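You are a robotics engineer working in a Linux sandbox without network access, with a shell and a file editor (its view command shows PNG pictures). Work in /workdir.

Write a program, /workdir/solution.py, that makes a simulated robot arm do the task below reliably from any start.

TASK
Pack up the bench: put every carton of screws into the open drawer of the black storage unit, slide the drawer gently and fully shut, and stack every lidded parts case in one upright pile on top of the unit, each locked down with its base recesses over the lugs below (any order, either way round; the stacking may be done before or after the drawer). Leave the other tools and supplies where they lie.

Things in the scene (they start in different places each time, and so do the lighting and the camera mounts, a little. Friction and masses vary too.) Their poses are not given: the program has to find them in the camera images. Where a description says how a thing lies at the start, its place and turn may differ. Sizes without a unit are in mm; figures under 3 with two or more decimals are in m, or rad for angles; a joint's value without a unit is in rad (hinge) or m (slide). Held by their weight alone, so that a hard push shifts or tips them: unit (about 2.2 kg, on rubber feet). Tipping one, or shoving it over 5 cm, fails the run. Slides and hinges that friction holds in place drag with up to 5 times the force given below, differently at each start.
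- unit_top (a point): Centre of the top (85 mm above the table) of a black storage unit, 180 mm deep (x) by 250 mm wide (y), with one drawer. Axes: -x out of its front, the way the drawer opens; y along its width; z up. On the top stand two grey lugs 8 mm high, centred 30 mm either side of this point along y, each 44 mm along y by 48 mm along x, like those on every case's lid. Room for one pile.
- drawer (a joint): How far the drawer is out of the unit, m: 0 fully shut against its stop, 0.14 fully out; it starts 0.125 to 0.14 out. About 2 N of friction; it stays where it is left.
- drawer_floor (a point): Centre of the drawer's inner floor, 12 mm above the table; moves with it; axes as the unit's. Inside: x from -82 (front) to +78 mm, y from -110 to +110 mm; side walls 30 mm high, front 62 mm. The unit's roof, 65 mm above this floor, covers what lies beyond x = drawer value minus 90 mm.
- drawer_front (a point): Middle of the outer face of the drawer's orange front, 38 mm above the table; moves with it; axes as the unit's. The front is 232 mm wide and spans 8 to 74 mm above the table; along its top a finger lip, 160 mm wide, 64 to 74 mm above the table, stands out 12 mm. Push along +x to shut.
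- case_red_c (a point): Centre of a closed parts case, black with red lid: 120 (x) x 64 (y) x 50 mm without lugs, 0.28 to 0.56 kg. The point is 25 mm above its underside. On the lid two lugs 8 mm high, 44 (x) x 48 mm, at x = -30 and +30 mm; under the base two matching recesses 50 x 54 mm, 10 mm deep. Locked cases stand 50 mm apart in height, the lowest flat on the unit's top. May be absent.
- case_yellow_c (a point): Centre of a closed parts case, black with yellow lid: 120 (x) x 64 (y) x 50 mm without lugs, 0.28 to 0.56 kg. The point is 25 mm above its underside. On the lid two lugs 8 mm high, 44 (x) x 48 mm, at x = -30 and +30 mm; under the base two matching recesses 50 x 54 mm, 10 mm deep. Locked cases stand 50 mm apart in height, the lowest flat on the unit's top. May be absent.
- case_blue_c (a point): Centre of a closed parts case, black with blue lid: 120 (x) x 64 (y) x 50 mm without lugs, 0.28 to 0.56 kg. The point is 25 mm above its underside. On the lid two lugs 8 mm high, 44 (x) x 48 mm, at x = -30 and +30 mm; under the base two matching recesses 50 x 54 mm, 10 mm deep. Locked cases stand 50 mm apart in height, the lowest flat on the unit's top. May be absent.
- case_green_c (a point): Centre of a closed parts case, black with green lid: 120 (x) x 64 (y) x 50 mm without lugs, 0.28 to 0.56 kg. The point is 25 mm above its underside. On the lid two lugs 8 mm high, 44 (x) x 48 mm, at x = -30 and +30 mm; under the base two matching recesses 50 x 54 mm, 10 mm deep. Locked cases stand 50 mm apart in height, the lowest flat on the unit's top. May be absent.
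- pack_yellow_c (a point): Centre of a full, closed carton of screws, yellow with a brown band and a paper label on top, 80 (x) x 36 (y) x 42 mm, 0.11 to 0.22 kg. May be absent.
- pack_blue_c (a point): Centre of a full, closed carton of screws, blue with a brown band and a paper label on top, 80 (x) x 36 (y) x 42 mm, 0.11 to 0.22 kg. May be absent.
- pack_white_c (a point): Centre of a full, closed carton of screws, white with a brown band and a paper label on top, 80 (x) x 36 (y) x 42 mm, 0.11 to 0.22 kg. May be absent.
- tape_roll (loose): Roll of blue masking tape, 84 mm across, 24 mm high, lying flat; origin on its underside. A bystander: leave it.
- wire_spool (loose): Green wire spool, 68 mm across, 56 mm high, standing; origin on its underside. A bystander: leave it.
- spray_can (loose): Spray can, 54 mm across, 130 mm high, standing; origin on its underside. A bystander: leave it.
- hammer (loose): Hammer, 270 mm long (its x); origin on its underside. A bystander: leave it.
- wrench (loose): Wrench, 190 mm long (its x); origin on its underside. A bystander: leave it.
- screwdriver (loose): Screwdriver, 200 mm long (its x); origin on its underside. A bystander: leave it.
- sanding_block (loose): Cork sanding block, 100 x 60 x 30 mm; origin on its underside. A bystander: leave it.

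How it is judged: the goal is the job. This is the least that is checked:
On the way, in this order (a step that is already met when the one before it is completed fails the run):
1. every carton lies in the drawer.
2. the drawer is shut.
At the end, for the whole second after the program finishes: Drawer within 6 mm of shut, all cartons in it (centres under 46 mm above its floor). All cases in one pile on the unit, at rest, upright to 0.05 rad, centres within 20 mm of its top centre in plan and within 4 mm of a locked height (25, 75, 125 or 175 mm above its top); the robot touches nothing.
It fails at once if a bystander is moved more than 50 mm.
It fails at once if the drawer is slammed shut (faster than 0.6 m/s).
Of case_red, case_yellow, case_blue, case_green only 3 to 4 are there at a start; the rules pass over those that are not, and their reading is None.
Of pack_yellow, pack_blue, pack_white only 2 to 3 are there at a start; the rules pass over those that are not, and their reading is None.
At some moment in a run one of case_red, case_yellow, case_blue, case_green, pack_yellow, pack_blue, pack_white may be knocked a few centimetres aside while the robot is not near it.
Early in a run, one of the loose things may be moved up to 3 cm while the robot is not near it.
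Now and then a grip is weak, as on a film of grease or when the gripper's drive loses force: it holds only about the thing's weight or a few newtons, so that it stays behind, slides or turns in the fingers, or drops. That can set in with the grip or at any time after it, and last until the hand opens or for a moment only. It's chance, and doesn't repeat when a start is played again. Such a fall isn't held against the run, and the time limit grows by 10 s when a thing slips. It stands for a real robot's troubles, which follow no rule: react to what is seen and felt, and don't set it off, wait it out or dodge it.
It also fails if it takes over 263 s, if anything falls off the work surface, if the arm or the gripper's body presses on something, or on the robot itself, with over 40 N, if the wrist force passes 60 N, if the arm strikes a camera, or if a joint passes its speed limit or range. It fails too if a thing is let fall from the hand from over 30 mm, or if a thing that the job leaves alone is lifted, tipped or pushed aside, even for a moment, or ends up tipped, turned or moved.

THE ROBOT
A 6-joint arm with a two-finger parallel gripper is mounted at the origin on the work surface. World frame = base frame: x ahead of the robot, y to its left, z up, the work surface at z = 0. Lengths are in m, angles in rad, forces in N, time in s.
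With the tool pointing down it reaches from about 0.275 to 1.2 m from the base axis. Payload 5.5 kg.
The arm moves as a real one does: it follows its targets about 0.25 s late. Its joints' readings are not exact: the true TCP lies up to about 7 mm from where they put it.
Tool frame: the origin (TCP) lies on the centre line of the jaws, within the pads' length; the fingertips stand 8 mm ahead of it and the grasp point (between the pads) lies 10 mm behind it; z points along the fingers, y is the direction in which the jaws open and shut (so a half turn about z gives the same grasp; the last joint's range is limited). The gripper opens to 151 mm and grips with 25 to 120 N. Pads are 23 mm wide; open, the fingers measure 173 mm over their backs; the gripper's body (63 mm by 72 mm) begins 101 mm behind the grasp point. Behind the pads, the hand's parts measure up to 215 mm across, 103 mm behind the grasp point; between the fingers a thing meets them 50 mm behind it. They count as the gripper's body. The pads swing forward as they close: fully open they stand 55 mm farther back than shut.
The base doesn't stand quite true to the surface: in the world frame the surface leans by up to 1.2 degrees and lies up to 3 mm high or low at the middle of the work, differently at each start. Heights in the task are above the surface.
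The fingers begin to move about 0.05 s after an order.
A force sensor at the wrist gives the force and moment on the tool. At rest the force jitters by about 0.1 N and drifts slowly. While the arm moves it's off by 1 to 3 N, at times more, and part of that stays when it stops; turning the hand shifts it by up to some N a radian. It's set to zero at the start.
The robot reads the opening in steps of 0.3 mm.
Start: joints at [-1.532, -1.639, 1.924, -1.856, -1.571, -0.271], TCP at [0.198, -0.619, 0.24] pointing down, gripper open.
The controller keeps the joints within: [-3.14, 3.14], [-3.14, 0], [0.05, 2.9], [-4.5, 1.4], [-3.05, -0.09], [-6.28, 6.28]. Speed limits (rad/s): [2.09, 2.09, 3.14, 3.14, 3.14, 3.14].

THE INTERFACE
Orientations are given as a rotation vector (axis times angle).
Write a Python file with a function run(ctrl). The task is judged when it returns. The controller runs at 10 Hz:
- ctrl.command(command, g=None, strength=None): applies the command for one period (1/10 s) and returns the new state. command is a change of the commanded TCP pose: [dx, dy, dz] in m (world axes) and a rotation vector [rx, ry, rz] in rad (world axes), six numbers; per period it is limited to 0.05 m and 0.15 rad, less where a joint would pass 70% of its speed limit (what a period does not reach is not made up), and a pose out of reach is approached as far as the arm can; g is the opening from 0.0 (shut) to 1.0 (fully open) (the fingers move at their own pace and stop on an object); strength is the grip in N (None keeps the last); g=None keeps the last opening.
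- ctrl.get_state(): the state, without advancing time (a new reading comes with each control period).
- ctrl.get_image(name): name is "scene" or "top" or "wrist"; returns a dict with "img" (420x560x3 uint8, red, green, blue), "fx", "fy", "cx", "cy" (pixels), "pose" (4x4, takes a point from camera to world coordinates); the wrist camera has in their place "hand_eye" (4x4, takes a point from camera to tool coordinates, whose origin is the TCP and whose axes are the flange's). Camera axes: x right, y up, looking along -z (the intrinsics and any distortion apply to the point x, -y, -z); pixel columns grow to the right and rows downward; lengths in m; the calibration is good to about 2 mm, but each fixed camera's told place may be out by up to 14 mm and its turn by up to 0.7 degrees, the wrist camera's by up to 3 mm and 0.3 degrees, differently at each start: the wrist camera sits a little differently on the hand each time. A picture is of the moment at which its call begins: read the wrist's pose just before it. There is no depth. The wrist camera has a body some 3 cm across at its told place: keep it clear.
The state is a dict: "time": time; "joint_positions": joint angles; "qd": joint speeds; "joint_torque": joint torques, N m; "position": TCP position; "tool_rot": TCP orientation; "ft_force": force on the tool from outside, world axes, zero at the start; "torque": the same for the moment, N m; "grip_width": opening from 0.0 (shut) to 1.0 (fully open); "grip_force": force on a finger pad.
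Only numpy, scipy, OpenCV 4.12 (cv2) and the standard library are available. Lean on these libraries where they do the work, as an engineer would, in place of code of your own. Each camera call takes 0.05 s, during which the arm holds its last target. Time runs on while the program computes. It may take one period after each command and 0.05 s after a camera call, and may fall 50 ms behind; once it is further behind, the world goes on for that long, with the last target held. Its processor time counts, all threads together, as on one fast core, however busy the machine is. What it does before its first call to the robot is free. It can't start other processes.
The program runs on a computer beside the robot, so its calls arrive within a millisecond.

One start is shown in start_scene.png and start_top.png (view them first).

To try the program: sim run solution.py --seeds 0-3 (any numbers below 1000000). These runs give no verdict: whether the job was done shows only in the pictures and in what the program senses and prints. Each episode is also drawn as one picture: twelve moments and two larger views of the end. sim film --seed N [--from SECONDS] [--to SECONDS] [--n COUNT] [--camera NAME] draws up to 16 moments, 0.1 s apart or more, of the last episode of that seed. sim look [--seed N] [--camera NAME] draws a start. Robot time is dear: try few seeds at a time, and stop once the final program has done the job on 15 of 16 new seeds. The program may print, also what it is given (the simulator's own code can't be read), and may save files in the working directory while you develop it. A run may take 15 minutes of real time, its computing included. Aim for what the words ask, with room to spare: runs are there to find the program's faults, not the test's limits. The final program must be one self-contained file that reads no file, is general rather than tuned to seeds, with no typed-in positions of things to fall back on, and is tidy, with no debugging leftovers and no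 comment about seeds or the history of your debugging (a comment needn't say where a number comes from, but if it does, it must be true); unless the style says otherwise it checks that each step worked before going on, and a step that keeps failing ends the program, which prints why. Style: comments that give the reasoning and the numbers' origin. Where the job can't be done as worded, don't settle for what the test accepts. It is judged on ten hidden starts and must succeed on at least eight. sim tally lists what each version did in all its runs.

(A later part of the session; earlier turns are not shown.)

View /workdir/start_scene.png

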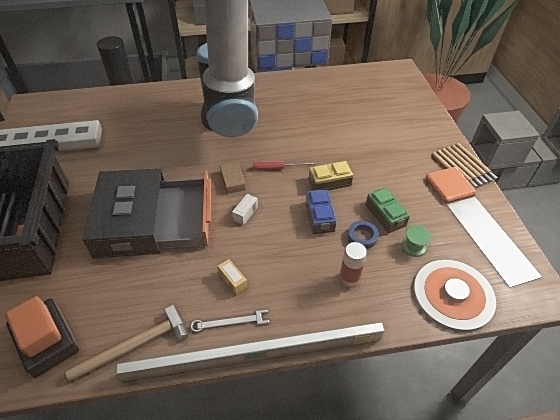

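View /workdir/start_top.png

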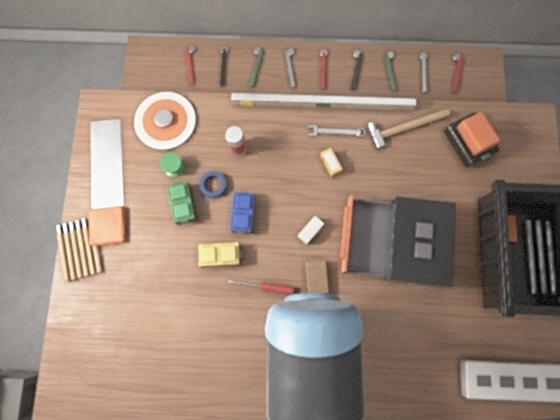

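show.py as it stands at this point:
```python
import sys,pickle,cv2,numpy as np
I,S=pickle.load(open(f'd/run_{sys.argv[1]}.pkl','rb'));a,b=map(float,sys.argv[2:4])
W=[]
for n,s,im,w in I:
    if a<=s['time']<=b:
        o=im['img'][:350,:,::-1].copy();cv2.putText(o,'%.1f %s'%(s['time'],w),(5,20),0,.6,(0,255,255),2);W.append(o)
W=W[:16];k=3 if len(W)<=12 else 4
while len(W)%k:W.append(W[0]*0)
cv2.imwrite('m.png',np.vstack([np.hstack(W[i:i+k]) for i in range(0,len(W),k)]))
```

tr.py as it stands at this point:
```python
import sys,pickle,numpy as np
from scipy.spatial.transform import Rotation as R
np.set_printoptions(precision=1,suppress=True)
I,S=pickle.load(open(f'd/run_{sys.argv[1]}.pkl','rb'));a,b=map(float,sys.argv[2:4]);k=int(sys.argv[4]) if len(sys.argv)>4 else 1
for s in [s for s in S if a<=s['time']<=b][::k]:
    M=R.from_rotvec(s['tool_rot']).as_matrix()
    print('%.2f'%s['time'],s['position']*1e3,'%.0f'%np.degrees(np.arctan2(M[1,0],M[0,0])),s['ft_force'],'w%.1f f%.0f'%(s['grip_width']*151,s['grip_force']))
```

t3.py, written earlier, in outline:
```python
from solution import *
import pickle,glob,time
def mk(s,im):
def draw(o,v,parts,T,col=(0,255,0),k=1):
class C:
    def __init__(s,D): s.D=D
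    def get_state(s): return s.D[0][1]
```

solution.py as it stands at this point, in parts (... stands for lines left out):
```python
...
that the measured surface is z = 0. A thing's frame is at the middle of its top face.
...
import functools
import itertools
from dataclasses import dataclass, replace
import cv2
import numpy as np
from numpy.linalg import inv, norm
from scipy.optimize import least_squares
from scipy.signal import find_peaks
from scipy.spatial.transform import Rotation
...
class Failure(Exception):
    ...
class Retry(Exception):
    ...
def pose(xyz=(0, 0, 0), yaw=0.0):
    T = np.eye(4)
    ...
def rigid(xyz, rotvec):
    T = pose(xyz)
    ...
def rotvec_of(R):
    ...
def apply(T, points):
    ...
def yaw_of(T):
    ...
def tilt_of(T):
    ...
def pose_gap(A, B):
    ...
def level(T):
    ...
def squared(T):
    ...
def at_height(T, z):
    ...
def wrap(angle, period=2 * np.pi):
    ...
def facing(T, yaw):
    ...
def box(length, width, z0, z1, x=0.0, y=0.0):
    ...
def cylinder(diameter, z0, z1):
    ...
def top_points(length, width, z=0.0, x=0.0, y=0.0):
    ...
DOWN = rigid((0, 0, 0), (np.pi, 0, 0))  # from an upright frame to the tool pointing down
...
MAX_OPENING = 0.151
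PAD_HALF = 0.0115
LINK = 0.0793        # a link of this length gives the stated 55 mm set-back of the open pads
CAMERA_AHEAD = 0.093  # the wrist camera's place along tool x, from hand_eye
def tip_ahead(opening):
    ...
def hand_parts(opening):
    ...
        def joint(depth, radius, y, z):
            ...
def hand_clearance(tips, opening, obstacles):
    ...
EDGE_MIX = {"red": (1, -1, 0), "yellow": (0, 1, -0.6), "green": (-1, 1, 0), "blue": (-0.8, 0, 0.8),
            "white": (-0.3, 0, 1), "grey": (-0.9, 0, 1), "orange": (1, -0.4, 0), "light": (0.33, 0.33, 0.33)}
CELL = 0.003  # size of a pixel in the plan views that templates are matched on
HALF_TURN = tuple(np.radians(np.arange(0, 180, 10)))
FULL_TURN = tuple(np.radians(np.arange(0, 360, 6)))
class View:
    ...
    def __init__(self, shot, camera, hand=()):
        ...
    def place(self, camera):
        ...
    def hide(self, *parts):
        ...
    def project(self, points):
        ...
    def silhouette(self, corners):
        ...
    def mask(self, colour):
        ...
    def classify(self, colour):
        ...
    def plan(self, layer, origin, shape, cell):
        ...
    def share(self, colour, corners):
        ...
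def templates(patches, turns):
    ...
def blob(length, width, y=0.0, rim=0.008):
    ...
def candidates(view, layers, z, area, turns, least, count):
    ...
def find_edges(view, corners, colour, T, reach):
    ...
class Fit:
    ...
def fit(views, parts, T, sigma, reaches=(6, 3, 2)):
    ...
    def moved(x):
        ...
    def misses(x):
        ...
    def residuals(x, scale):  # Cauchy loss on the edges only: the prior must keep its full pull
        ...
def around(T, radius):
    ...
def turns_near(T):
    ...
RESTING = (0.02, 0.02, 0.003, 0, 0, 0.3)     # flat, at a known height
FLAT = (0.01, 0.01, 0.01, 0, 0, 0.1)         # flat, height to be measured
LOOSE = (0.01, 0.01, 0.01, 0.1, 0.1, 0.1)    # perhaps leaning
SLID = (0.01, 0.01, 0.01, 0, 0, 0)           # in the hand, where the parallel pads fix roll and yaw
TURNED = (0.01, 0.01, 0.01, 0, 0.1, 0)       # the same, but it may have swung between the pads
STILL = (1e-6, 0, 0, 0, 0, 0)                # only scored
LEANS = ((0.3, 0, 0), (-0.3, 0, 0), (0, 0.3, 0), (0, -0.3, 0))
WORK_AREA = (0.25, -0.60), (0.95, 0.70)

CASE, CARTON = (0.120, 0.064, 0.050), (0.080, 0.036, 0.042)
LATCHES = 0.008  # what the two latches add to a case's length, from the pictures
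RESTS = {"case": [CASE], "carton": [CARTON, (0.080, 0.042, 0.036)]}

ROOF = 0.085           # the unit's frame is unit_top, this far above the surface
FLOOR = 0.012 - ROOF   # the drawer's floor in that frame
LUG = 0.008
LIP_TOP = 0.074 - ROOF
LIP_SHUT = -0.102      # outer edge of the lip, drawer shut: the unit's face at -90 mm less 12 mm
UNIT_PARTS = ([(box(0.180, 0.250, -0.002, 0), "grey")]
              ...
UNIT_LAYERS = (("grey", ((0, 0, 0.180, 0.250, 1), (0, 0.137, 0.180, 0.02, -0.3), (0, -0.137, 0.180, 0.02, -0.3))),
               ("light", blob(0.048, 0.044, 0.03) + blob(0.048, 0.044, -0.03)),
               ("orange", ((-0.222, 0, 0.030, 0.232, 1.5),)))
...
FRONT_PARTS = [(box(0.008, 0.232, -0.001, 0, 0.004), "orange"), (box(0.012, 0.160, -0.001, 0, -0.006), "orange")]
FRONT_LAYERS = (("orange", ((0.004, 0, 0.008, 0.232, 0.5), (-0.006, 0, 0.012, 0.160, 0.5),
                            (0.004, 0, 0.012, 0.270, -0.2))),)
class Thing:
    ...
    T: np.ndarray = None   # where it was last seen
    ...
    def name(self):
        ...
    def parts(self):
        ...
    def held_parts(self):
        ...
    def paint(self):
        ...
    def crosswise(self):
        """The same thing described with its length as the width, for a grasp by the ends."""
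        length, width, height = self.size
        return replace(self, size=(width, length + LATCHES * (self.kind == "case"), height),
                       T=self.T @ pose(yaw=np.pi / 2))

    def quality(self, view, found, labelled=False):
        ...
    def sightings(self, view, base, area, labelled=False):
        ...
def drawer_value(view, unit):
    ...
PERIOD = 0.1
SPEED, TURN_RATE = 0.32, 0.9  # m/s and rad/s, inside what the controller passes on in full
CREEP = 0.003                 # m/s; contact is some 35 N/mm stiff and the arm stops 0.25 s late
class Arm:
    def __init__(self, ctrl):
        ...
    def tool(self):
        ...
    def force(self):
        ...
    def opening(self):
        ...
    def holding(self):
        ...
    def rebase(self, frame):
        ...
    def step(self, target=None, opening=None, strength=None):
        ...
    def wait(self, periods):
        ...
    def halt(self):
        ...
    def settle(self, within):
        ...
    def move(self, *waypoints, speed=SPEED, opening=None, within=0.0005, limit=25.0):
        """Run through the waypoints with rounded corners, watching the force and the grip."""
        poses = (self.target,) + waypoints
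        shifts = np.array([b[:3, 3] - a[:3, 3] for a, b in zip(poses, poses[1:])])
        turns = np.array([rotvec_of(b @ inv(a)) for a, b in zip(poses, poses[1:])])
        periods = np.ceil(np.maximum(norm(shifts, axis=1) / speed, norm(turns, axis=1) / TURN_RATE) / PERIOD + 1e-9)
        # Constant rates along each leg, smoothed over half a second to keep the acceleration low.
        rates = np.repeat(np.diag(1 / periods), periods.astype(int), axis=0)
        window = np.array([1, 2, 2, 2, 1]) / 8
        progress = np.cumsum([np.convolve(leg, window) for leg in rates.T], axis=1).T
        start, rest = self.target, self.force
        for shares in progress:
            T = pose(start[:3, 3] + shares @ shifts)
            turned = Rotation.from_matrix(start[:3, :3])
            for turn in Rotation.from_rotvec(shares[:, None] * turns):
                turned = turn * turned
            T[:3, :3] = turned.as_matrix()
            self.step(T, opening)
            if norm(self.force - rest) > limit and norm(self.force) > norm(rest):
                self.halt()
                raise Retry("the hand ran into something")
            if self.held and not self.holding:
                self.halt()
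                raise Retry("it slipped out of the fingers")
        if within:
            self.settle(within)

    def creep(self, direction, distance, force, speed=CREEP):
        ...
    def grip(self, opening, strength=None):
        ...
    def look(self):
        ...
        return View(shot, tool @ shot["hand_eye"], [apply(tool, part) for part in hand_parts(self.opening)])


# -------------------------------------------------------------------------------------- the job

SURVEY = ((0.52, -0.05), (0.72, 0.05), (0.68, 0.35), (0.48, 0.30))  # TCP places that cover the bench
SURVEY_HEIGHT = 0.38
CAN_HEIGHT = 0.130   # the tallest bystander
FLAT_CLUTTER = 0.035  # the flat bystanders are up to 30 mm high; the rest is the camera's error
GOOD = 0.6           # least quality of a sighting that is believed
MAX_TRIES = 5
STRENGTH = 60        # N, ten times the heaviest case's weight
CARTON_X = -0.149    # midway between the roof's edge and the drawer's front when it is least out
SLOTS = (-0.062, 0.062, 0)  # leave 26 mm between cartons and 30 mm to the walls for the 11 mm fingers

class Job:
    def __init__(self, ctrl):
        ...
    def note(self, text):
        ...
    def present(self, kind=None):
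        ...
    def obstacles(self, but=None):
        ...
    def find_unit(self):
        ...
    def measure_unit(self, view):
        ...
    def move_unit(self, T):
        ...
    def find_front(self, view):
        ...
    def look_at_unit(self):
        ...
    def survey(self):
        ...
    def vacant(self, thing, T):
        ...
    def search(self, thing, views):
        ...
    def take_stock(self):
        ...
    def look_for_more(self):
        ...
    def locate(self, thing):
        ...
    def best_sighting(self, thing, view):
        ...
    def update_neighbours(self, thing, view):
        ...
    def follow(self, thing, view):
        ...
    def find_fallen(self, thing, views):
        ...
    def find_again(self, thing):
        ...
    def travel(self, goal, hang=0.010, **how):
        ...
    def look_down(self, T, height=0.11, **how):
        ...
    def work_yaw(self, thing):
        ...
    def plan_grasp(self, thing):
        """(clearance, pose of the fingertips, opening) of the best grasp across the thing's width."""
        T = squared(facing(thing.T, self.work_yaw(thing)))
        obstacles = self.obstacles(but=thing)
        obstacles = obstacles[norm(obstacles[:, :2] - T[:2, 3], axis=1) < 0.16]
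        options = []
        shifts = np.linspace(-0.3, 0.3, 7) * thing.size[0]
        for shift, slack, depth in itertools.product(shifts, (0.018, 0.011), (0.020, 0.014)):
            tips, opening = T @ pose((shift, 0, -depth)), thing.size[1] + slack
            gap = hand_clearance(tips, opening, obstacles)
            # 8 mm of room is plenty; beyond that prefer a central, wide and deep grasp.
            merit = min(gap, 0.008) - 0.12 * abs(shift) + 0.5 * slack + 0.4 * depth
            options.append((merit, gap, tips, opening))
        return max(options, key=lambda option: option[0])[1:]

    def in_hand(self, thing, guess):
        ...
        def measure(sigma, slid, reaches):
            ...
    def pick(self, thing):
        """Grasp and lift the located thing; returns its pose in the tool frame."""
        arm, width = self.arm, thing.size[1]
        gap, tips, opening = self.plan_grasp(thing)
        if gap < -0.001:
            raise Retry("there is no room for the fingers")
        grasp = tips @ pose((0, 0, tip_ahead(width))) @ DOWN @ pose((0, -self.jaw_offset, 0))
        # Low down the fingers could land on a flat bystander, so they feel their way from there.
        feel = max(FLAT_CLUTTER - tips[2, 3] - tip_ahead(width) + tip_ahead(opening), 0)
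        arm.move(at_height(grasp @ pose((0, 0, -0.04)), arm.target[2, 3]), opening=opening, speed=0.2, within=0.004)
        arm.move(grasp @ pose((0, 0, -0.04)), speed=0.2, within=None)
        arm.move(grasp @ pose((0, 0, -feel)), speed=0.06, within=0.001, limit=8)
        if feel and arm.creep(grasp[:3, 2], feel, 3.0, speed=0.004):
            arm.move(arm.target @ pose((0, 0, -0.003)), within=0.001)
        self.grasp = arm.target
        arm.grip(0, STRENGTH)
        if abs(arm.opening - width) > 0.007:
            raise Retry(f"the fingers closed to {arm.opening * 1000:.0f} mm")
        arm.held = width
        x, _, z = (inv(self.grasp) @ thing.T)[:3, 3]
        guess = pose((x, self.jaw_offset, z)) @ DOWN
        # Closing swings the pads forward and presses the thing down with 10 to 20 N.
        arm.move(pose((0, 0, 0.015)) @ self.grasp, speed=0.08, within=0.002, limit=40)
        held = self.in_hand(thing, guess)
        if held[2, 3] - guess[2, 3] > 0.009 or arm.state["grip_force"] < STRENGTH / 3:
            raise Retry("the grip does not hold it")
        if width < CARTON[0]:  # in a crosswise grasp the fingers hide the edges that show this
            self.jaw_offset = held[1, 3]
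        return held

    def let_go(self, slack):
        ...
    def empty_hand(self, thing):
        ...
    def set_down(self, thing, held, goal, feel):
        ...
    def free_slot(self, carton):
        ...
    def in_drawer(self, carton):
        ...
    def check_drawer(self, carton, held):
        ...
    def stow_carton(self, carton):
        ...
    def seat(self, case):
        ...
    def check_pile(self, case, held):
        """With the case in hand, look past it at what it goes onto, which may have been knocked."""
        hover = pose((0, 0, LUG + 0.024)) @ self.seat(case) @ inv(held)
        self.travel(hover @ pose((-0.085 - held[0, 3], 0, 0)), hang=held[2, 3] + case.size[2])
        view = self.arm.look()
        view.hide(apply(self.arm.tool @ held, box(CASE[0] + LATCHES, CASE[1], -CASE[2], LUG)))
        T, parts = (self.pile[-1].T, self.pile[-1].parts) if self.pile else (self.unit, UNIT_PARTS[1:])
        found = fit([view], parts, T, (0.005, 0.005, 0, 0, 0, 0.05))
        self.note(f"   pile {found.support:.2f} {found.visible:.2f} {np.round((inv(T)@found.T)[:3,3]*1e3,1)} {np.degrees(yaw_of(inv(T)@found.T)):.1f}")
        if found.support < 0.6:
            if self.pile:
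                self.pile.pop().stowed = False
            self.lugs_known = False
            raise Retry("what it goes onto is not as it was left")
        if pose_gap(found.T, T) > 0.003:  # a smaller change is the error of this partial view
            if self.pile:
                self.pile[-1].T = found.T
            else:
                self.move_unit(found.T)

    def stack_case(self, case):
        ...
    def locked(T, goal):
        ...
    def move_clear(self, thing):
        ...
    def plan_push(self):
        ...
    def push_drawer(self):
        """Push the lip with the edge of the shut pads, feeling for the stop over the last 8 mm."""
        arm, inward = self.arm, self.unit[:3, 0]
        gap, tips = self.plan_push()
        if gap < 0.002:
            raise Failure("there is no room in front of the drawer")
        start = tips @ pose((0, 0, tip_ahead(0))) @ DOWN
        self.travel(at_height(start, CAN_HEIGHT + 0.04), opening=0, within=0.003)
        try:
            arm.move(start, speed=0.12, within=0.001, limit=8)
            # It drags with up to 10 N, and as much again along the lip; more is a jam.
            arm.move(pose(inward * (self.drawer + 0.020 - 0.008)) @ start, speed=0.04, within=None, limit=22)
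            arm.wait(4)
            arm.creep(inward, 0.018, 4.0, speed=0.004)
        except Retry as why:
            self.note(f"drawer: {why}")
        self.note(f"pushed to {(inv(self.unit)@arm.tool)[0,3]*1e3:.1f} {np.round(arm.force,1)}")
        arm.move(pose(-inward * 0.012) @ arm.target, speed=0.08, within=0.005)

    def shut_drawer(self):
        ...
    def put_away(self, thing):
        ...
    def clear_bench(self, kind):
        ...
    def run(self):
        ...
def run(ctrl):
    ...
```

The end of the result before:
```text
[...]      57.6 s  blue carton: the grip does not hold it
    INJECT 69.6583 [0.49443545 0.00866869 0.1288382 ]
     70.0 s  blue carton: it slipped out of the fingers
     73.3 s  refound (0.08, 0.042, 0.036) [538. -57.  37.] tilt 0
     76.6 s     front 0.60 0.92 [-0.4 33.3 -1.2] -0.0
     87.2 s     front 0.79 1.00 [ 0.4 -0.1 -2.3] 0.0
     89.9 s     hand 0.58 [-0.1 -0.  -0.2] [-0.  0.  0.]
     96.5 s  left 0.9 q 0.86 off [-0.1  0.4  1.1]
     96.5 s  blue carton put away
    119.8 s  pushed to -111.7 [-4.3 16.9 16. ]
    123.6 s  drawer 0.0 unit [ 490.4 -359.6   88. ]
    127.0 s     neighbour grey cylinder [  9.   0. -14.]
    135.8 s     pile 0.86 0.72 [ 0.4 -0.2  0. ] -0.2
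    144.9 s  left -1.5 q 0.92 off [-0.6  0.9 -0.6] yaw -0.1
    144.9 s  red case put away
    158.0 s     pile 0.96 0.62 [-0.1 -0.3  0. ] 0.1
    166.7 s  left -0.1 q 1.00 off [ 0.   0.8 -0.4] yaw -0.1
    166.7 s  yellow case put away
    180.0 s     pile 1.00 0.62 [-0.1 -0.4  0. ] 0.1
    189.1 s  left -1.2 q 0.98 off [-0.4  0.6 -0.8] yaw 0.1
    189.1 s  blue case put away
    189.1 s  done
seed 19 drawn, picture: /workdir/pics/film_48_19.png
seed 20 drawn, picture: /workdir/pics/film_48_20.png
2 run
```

```bash
cd /workdir; python3 show.py 9 15 50; cp m.png m2.png;  python3 show.py 11 112 130; cp m.png m3.png; python3 show.py 19 199 200;python3 tr.py 11 118.5 122 2; python3 tr.py 9 34.5 38 2
```

View /workdir/m2.png

View /workdir/m3.png

View /workdir/m.png

```text
118.56 [444.  383.   16.2] -35 [-0.4 -0.1  0.5] w146.1 f0
118.76 [444.  382.9   7.8] -35 [-0.3 -0.2 -0. ] w146.1 f0
118.96 [444.  382.9   3.8] -35 [-0.4  0.2  0.4] w146.1 f0
119.16 [444.1 382.9   2.7] -35 [0.  0.4 0.5] w140.8 f0
119.36 [444.8 383.2   3.3] -35 [-1.9  0.3 15.2] w119.0 f82
119.56 [444.4 383.    2.8] -35 [-0.5 -0.   0.7] w125.4 f0
119.76 [444.1 382.9   2.4] -35 [-0.1 -0.1  0.6] w131.0 f0
119.96 [444.1 382.9   4. ] -35 [ 0.  -0.1 -5.5] w119.0 f92
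120.16 [443.4 382.7  17.4] -35 [-0.3 -0.3 -6.4] w119.0 f92
120.36 [443.7 383.4  53.2] -35 [-1.1  0.3 -6. ] w119.0 f92
120.56 [443.9 384.  101.8] -35 [ 0.4 -0.3 -2.8] w119.0 f91
120.76 [442.3 382.8 141.9] -32 [-0.4 -0.8 -2.3] w119.0 f91
120.96 [438.9 378.9 160.4] -26 [-0.5  0.8 -3.6] w119.0 f91
121.16 [434.8 373.6 164.7] -17 [ 0.   0.1 -4. ] w119.0 f91
121.36 [430.7 368.  164.8] -7 [-1.6  0.7 -4.6] w119.0 f91
121.56 [426.7 362.4 163.9] 3 [ 0.5  0.1 -5.2] w119.0 f91
121.76 [422.7 356.7 162.9] 13 [-0.8 -0.3 -4.7] w119.0 f91
121.96 [418.7 351.  161.8] 23 [ 0.2  0.7 -4.7] w119.0 f91
34.55 [495.4 125.9  27.3] -172 [-0.4 -0.5 -2.8] w78.5 f68
34.75 [495.4 125.9  26.7] -172 [-0.2 -0.4 -2.4] w78.5 f68
34.95 [495.4 125.9  26.1] -172 [-0.2 -0.4 -2.5] w78.5 f68
35.15 [495.4 125.9  25.4] -172 [-0.2 -0.5 -2.4] w78.5 f68
35.35 [495.4 125.9  24.9] -172 [-0.5 -0.5 -2.6] w78.5 f68
35.55 [495.4 125.9  24.3] -172 [-0.7 -0.5 -2.9] w78.5 f68
35.75 [495.4 125.9  23.6] -172 [-0.5 -0.4 -2.7] w78.5 f68
35.95 [495.5 125.9  23.1] -172 [-1.9 -0.1  1.5] w78.5 f69
36.15 [495.6 125.8  23. ] -172 [-0.5 -0.1 -0.5] w84.9 f0
36.35 [495.5 125.8  23.1] -172 [-0.6 -0.1 -0.6] w90.0 f0
36.55 [495.5 125.8  24.8] -172 [-1.  -0.  -3.6] w78.2 f70
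36.75 [495.1 125.9  39.9] -172 [ 0.3 -0.7 -3.6] w78.2 f70
36.95 [496.1 126.   79.2] -172 [-0.2 -0.5 -2.9] w78.2 f70
37.15 [496.8 125.5 127.9] -173 [-1.3  0.4 -0.8] w78.2 f70
37.35 [496.5 122.6 159.9] -178 [-0.8 -0.2 -0.8] w78.2 f70
37.55 [496.5 117.1 170.6] 174 [-0.4 -0.6 -2.9] w78.2 f70
37.75 [497.3 110.5 172.3] 165 [-0.3  0.8 -2.1] w78.2 f70
37.95 [498.3 103.6 171.9] 155 [-0.1  0.1 -1.4] w78.2 f70
```

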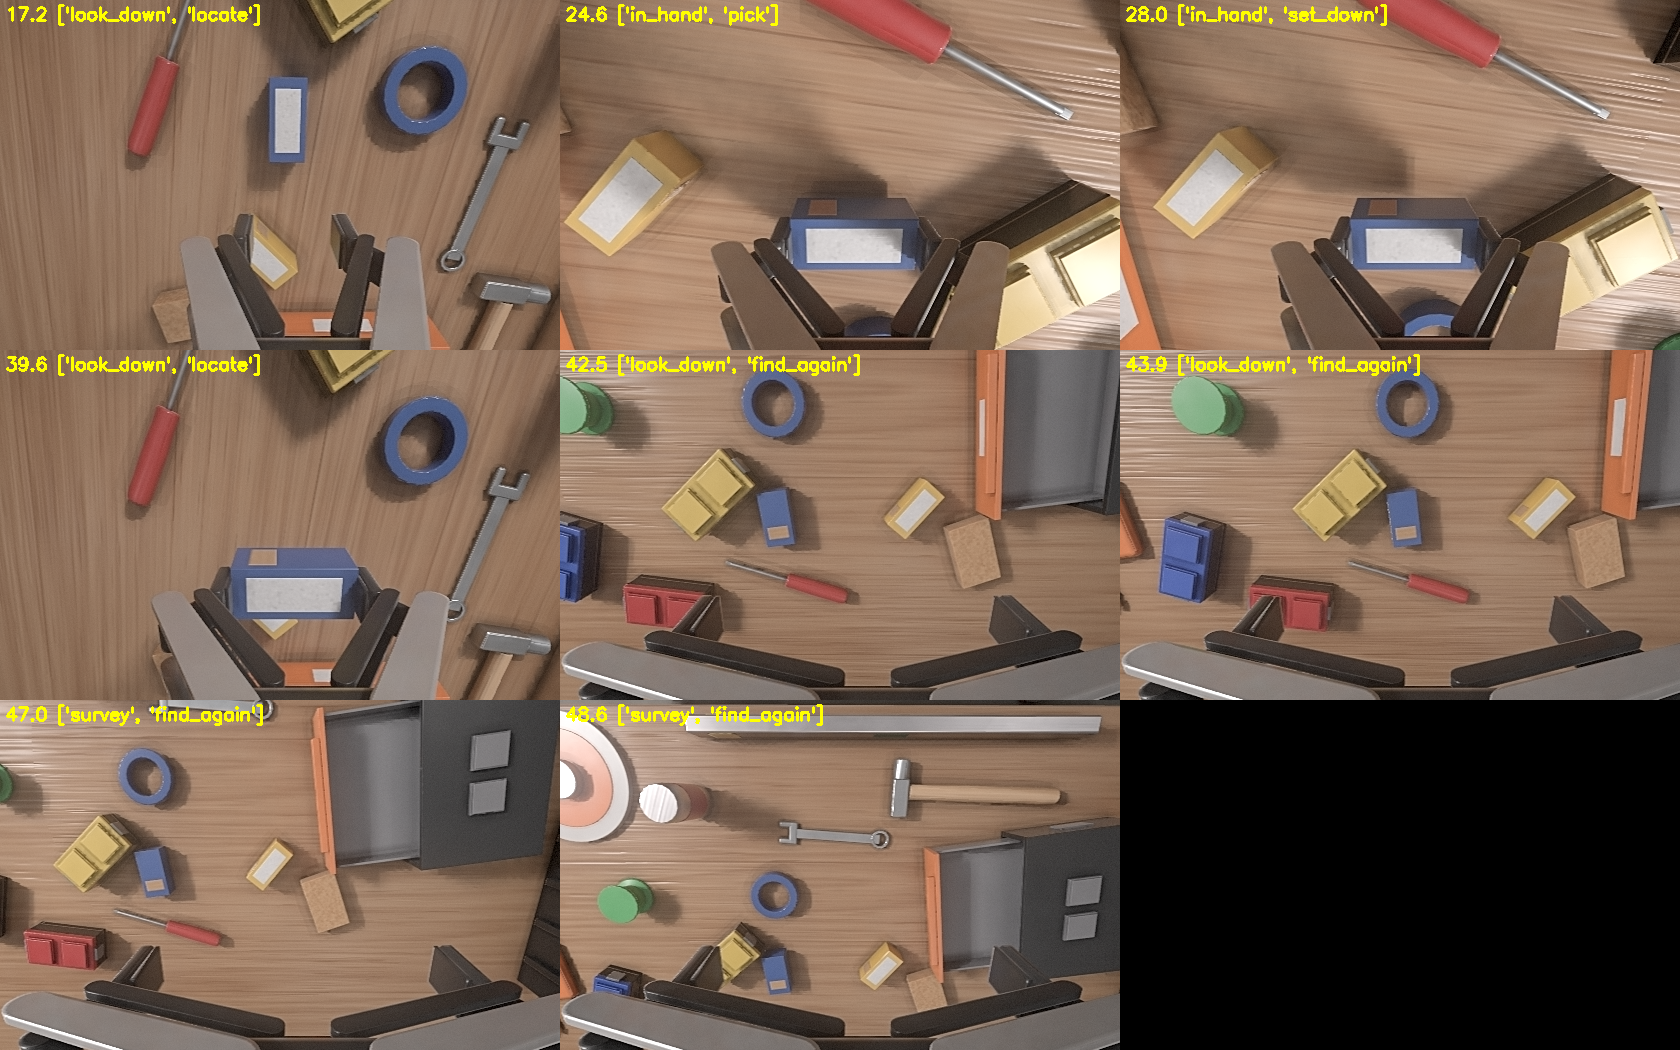

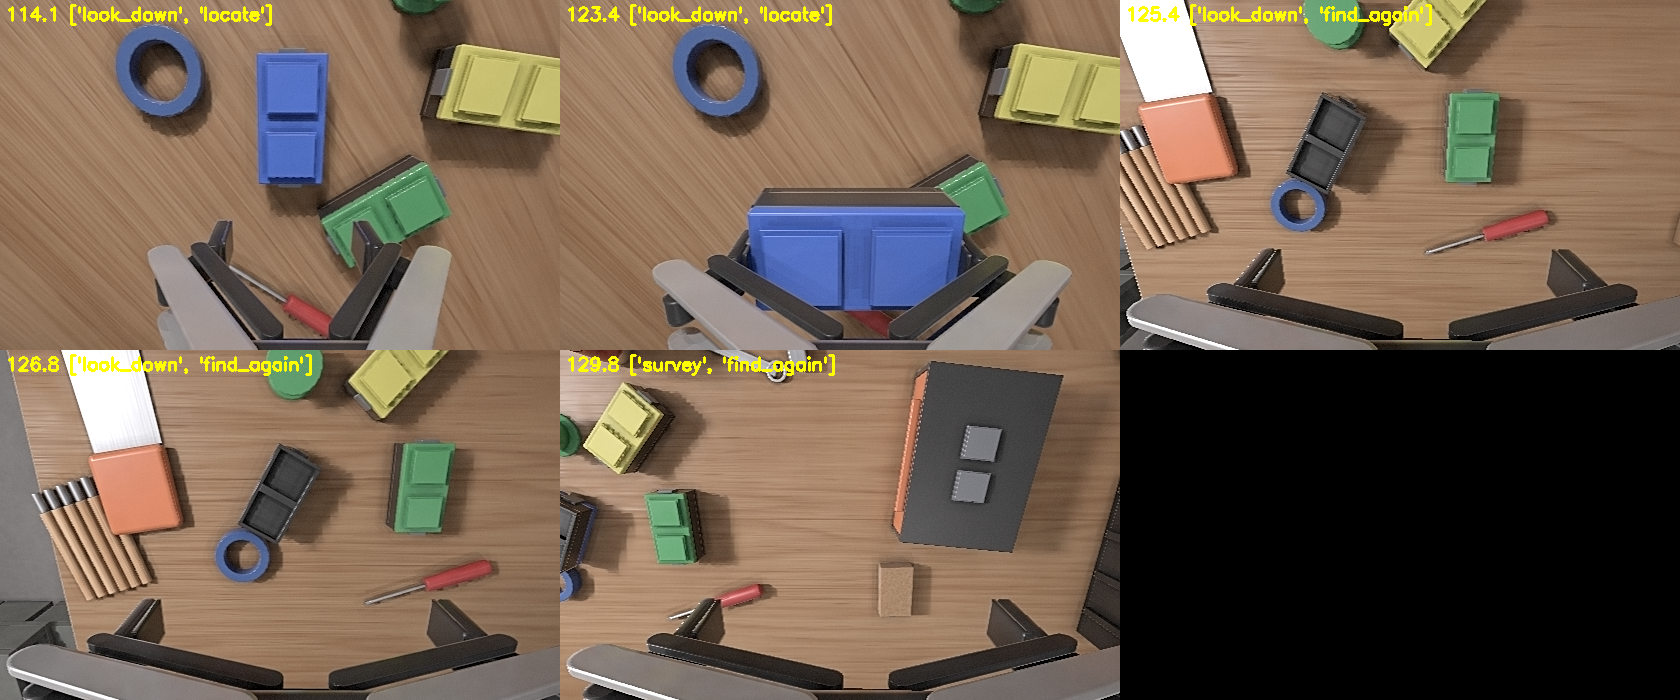

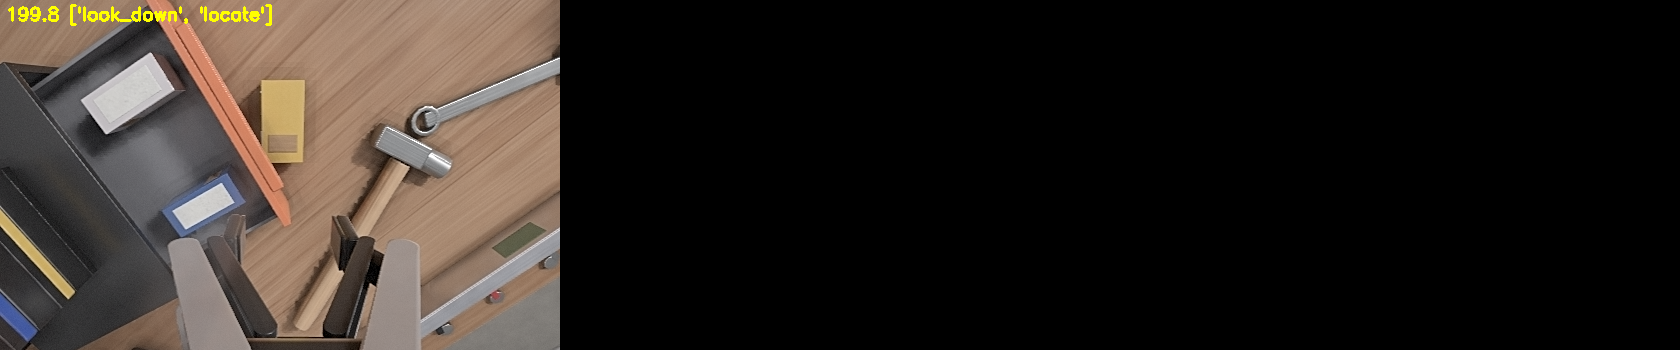

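```bash
cd /workdir; python3 - <<'E'
exec(open('ed.py').read())
rep('''            self.step(T, opening)
''','''            self.step(T, opening if self.tool[2, 3] > CAN_HEIGHT else None)
''')
rep('''        """Run through the waypoints with rounded corners, watching the force and the grip."""''','''        """Run through the waypoints with rounded corners, watching the force and the grip.

        The fingers go to `opening` only once they are above everything on the bench.
        """''')
rep("CAN_HEIGHT = 0.130   # the tallest bystander\n","")
rep("CASE, CARTON = ","CAN_HEIGHT = 0.130  # the tallest bystander\nCASE, CARTON = ")
rep("LATCHES = 0.008  # what the two latches add to a case's length, from the pictures\n","")
rep('''replace(self, size=(width, length + LATCHES * (self.kind == "case"), height),
                       T=''','replace(self, size=(width, length, height), T=')
rep("CASE[0] + LATCHES","CASE[0] + 0.008")
rep("-CASE[2], LUG)))\n","-CASE[2], LUG)))  # with its latches\n")
rep("opening=0, within=0.003)\n","opening=0, within=0.003)\n        arm.grip(0)\n")
rep("np.linspace(-0.3, 0.3, 7) * thing.size[0]","np.linspace(-0.36, 0.36, 9) * thing.size[0]")
rep("(0.020, 0.014))","(0.020, 0.015, 0.011))")
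rep('''        if held[2, 3] - guess[2, 3] > 0.009 or arm''','''        if held[2, 3] - guess[2, 3] > 0.009 or tilt_of(held) > 0.08 or arm''')
save()
E
cat > t9.py <<'E'
from t3 import *
np.set_printoptions(precision=1,suppress=True,linewidth=200)
I,S=pickle.load(open(f'd/run_9.pkl','rb'));J=Job(C([(0,I[0][1],I[0][2])]))
V=[mk(s,im) for n,s,im,w in I if 42<s['time']<44];O=[]
for v in V:
  o=cv2.resize(v.img[...,::-1],None,fx=5,fy=5,interpolation=cv2.INTER_CUBIC)
  for sz in RESTS['carton']:
    th=replace(J.things[5],size=sz)
    for q,T in th.sightings(v,0,around(v.camera,.35)):
        print(sz,'%.2f'%q,T[:3,3]*1e3,'%.2f'%view_s if 0 else v.share(th.paint,apply(T,th.parts[0][0][1::2])))
        if sz!=CARTON: draw(o,v,th.parts,T,k=5)
  u=v.project(np.array([[.475,.13,.03]]))[0].astype(int)*5
  O+=[o[u[1]-250:u[1]+250,u[0]-250:u[0]+250],cv2.cvtColor(cv2.resize(v.mask(th.paint)*255,None,fx=5,fy=5),8).astype(np.uint8)[u[1]-250:u[1]+250,u[0]-250:u[0]+250]]
cv2.imwrite('m.png',np.hstack(O))
E
python3 t9.py
```

View /workdir/m.png

```text
(0.08, 0.036, 0.042) 0.69 [473.8 175.8  41.7] 0.8312302839116719
(0.08, 0.036, 0.042) 0.10 [623.4 152.8  41. ] 0.4568616097278517
(0.08, 0.036, 0.042) 0.09 [639.3 186.8  41.4] 0.423433242506812
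(0.08, 0.042, 0.036) 0.53 [474.9 175.7  32.2] 0.8884239888423988
(0.08, 0.042, 0.036) 0.13 [623.4 156.3  35.9] 0.43923348461926376
(0.08, 0.042, 0.036) 0.04 [528.4 183.   35.8] 0.32040050062578224
(0.08, 0.036, 0.042) 0.42 [478.7 171.1  41.9] 0.8325358851674641
(0.08, 0.036, 0.042) 0.00 [456.4 493.5  42. ] 0.8382229673093042
(0.08, 0.036, 0.042) 0.20 [388.6 500.5  42.1] 1.0
(0.08, 0.042, 0.036) 0.70 [476.1 173.8  36.3] 0.8226902173913043
(0.08, 0.042, 0.036) 0.14 [444.9 490.3  36. ] 0.8563176895306859
(0.08, 0.042, 0.036) 0.21 [386.2 506.9  36. ] 1.0
```

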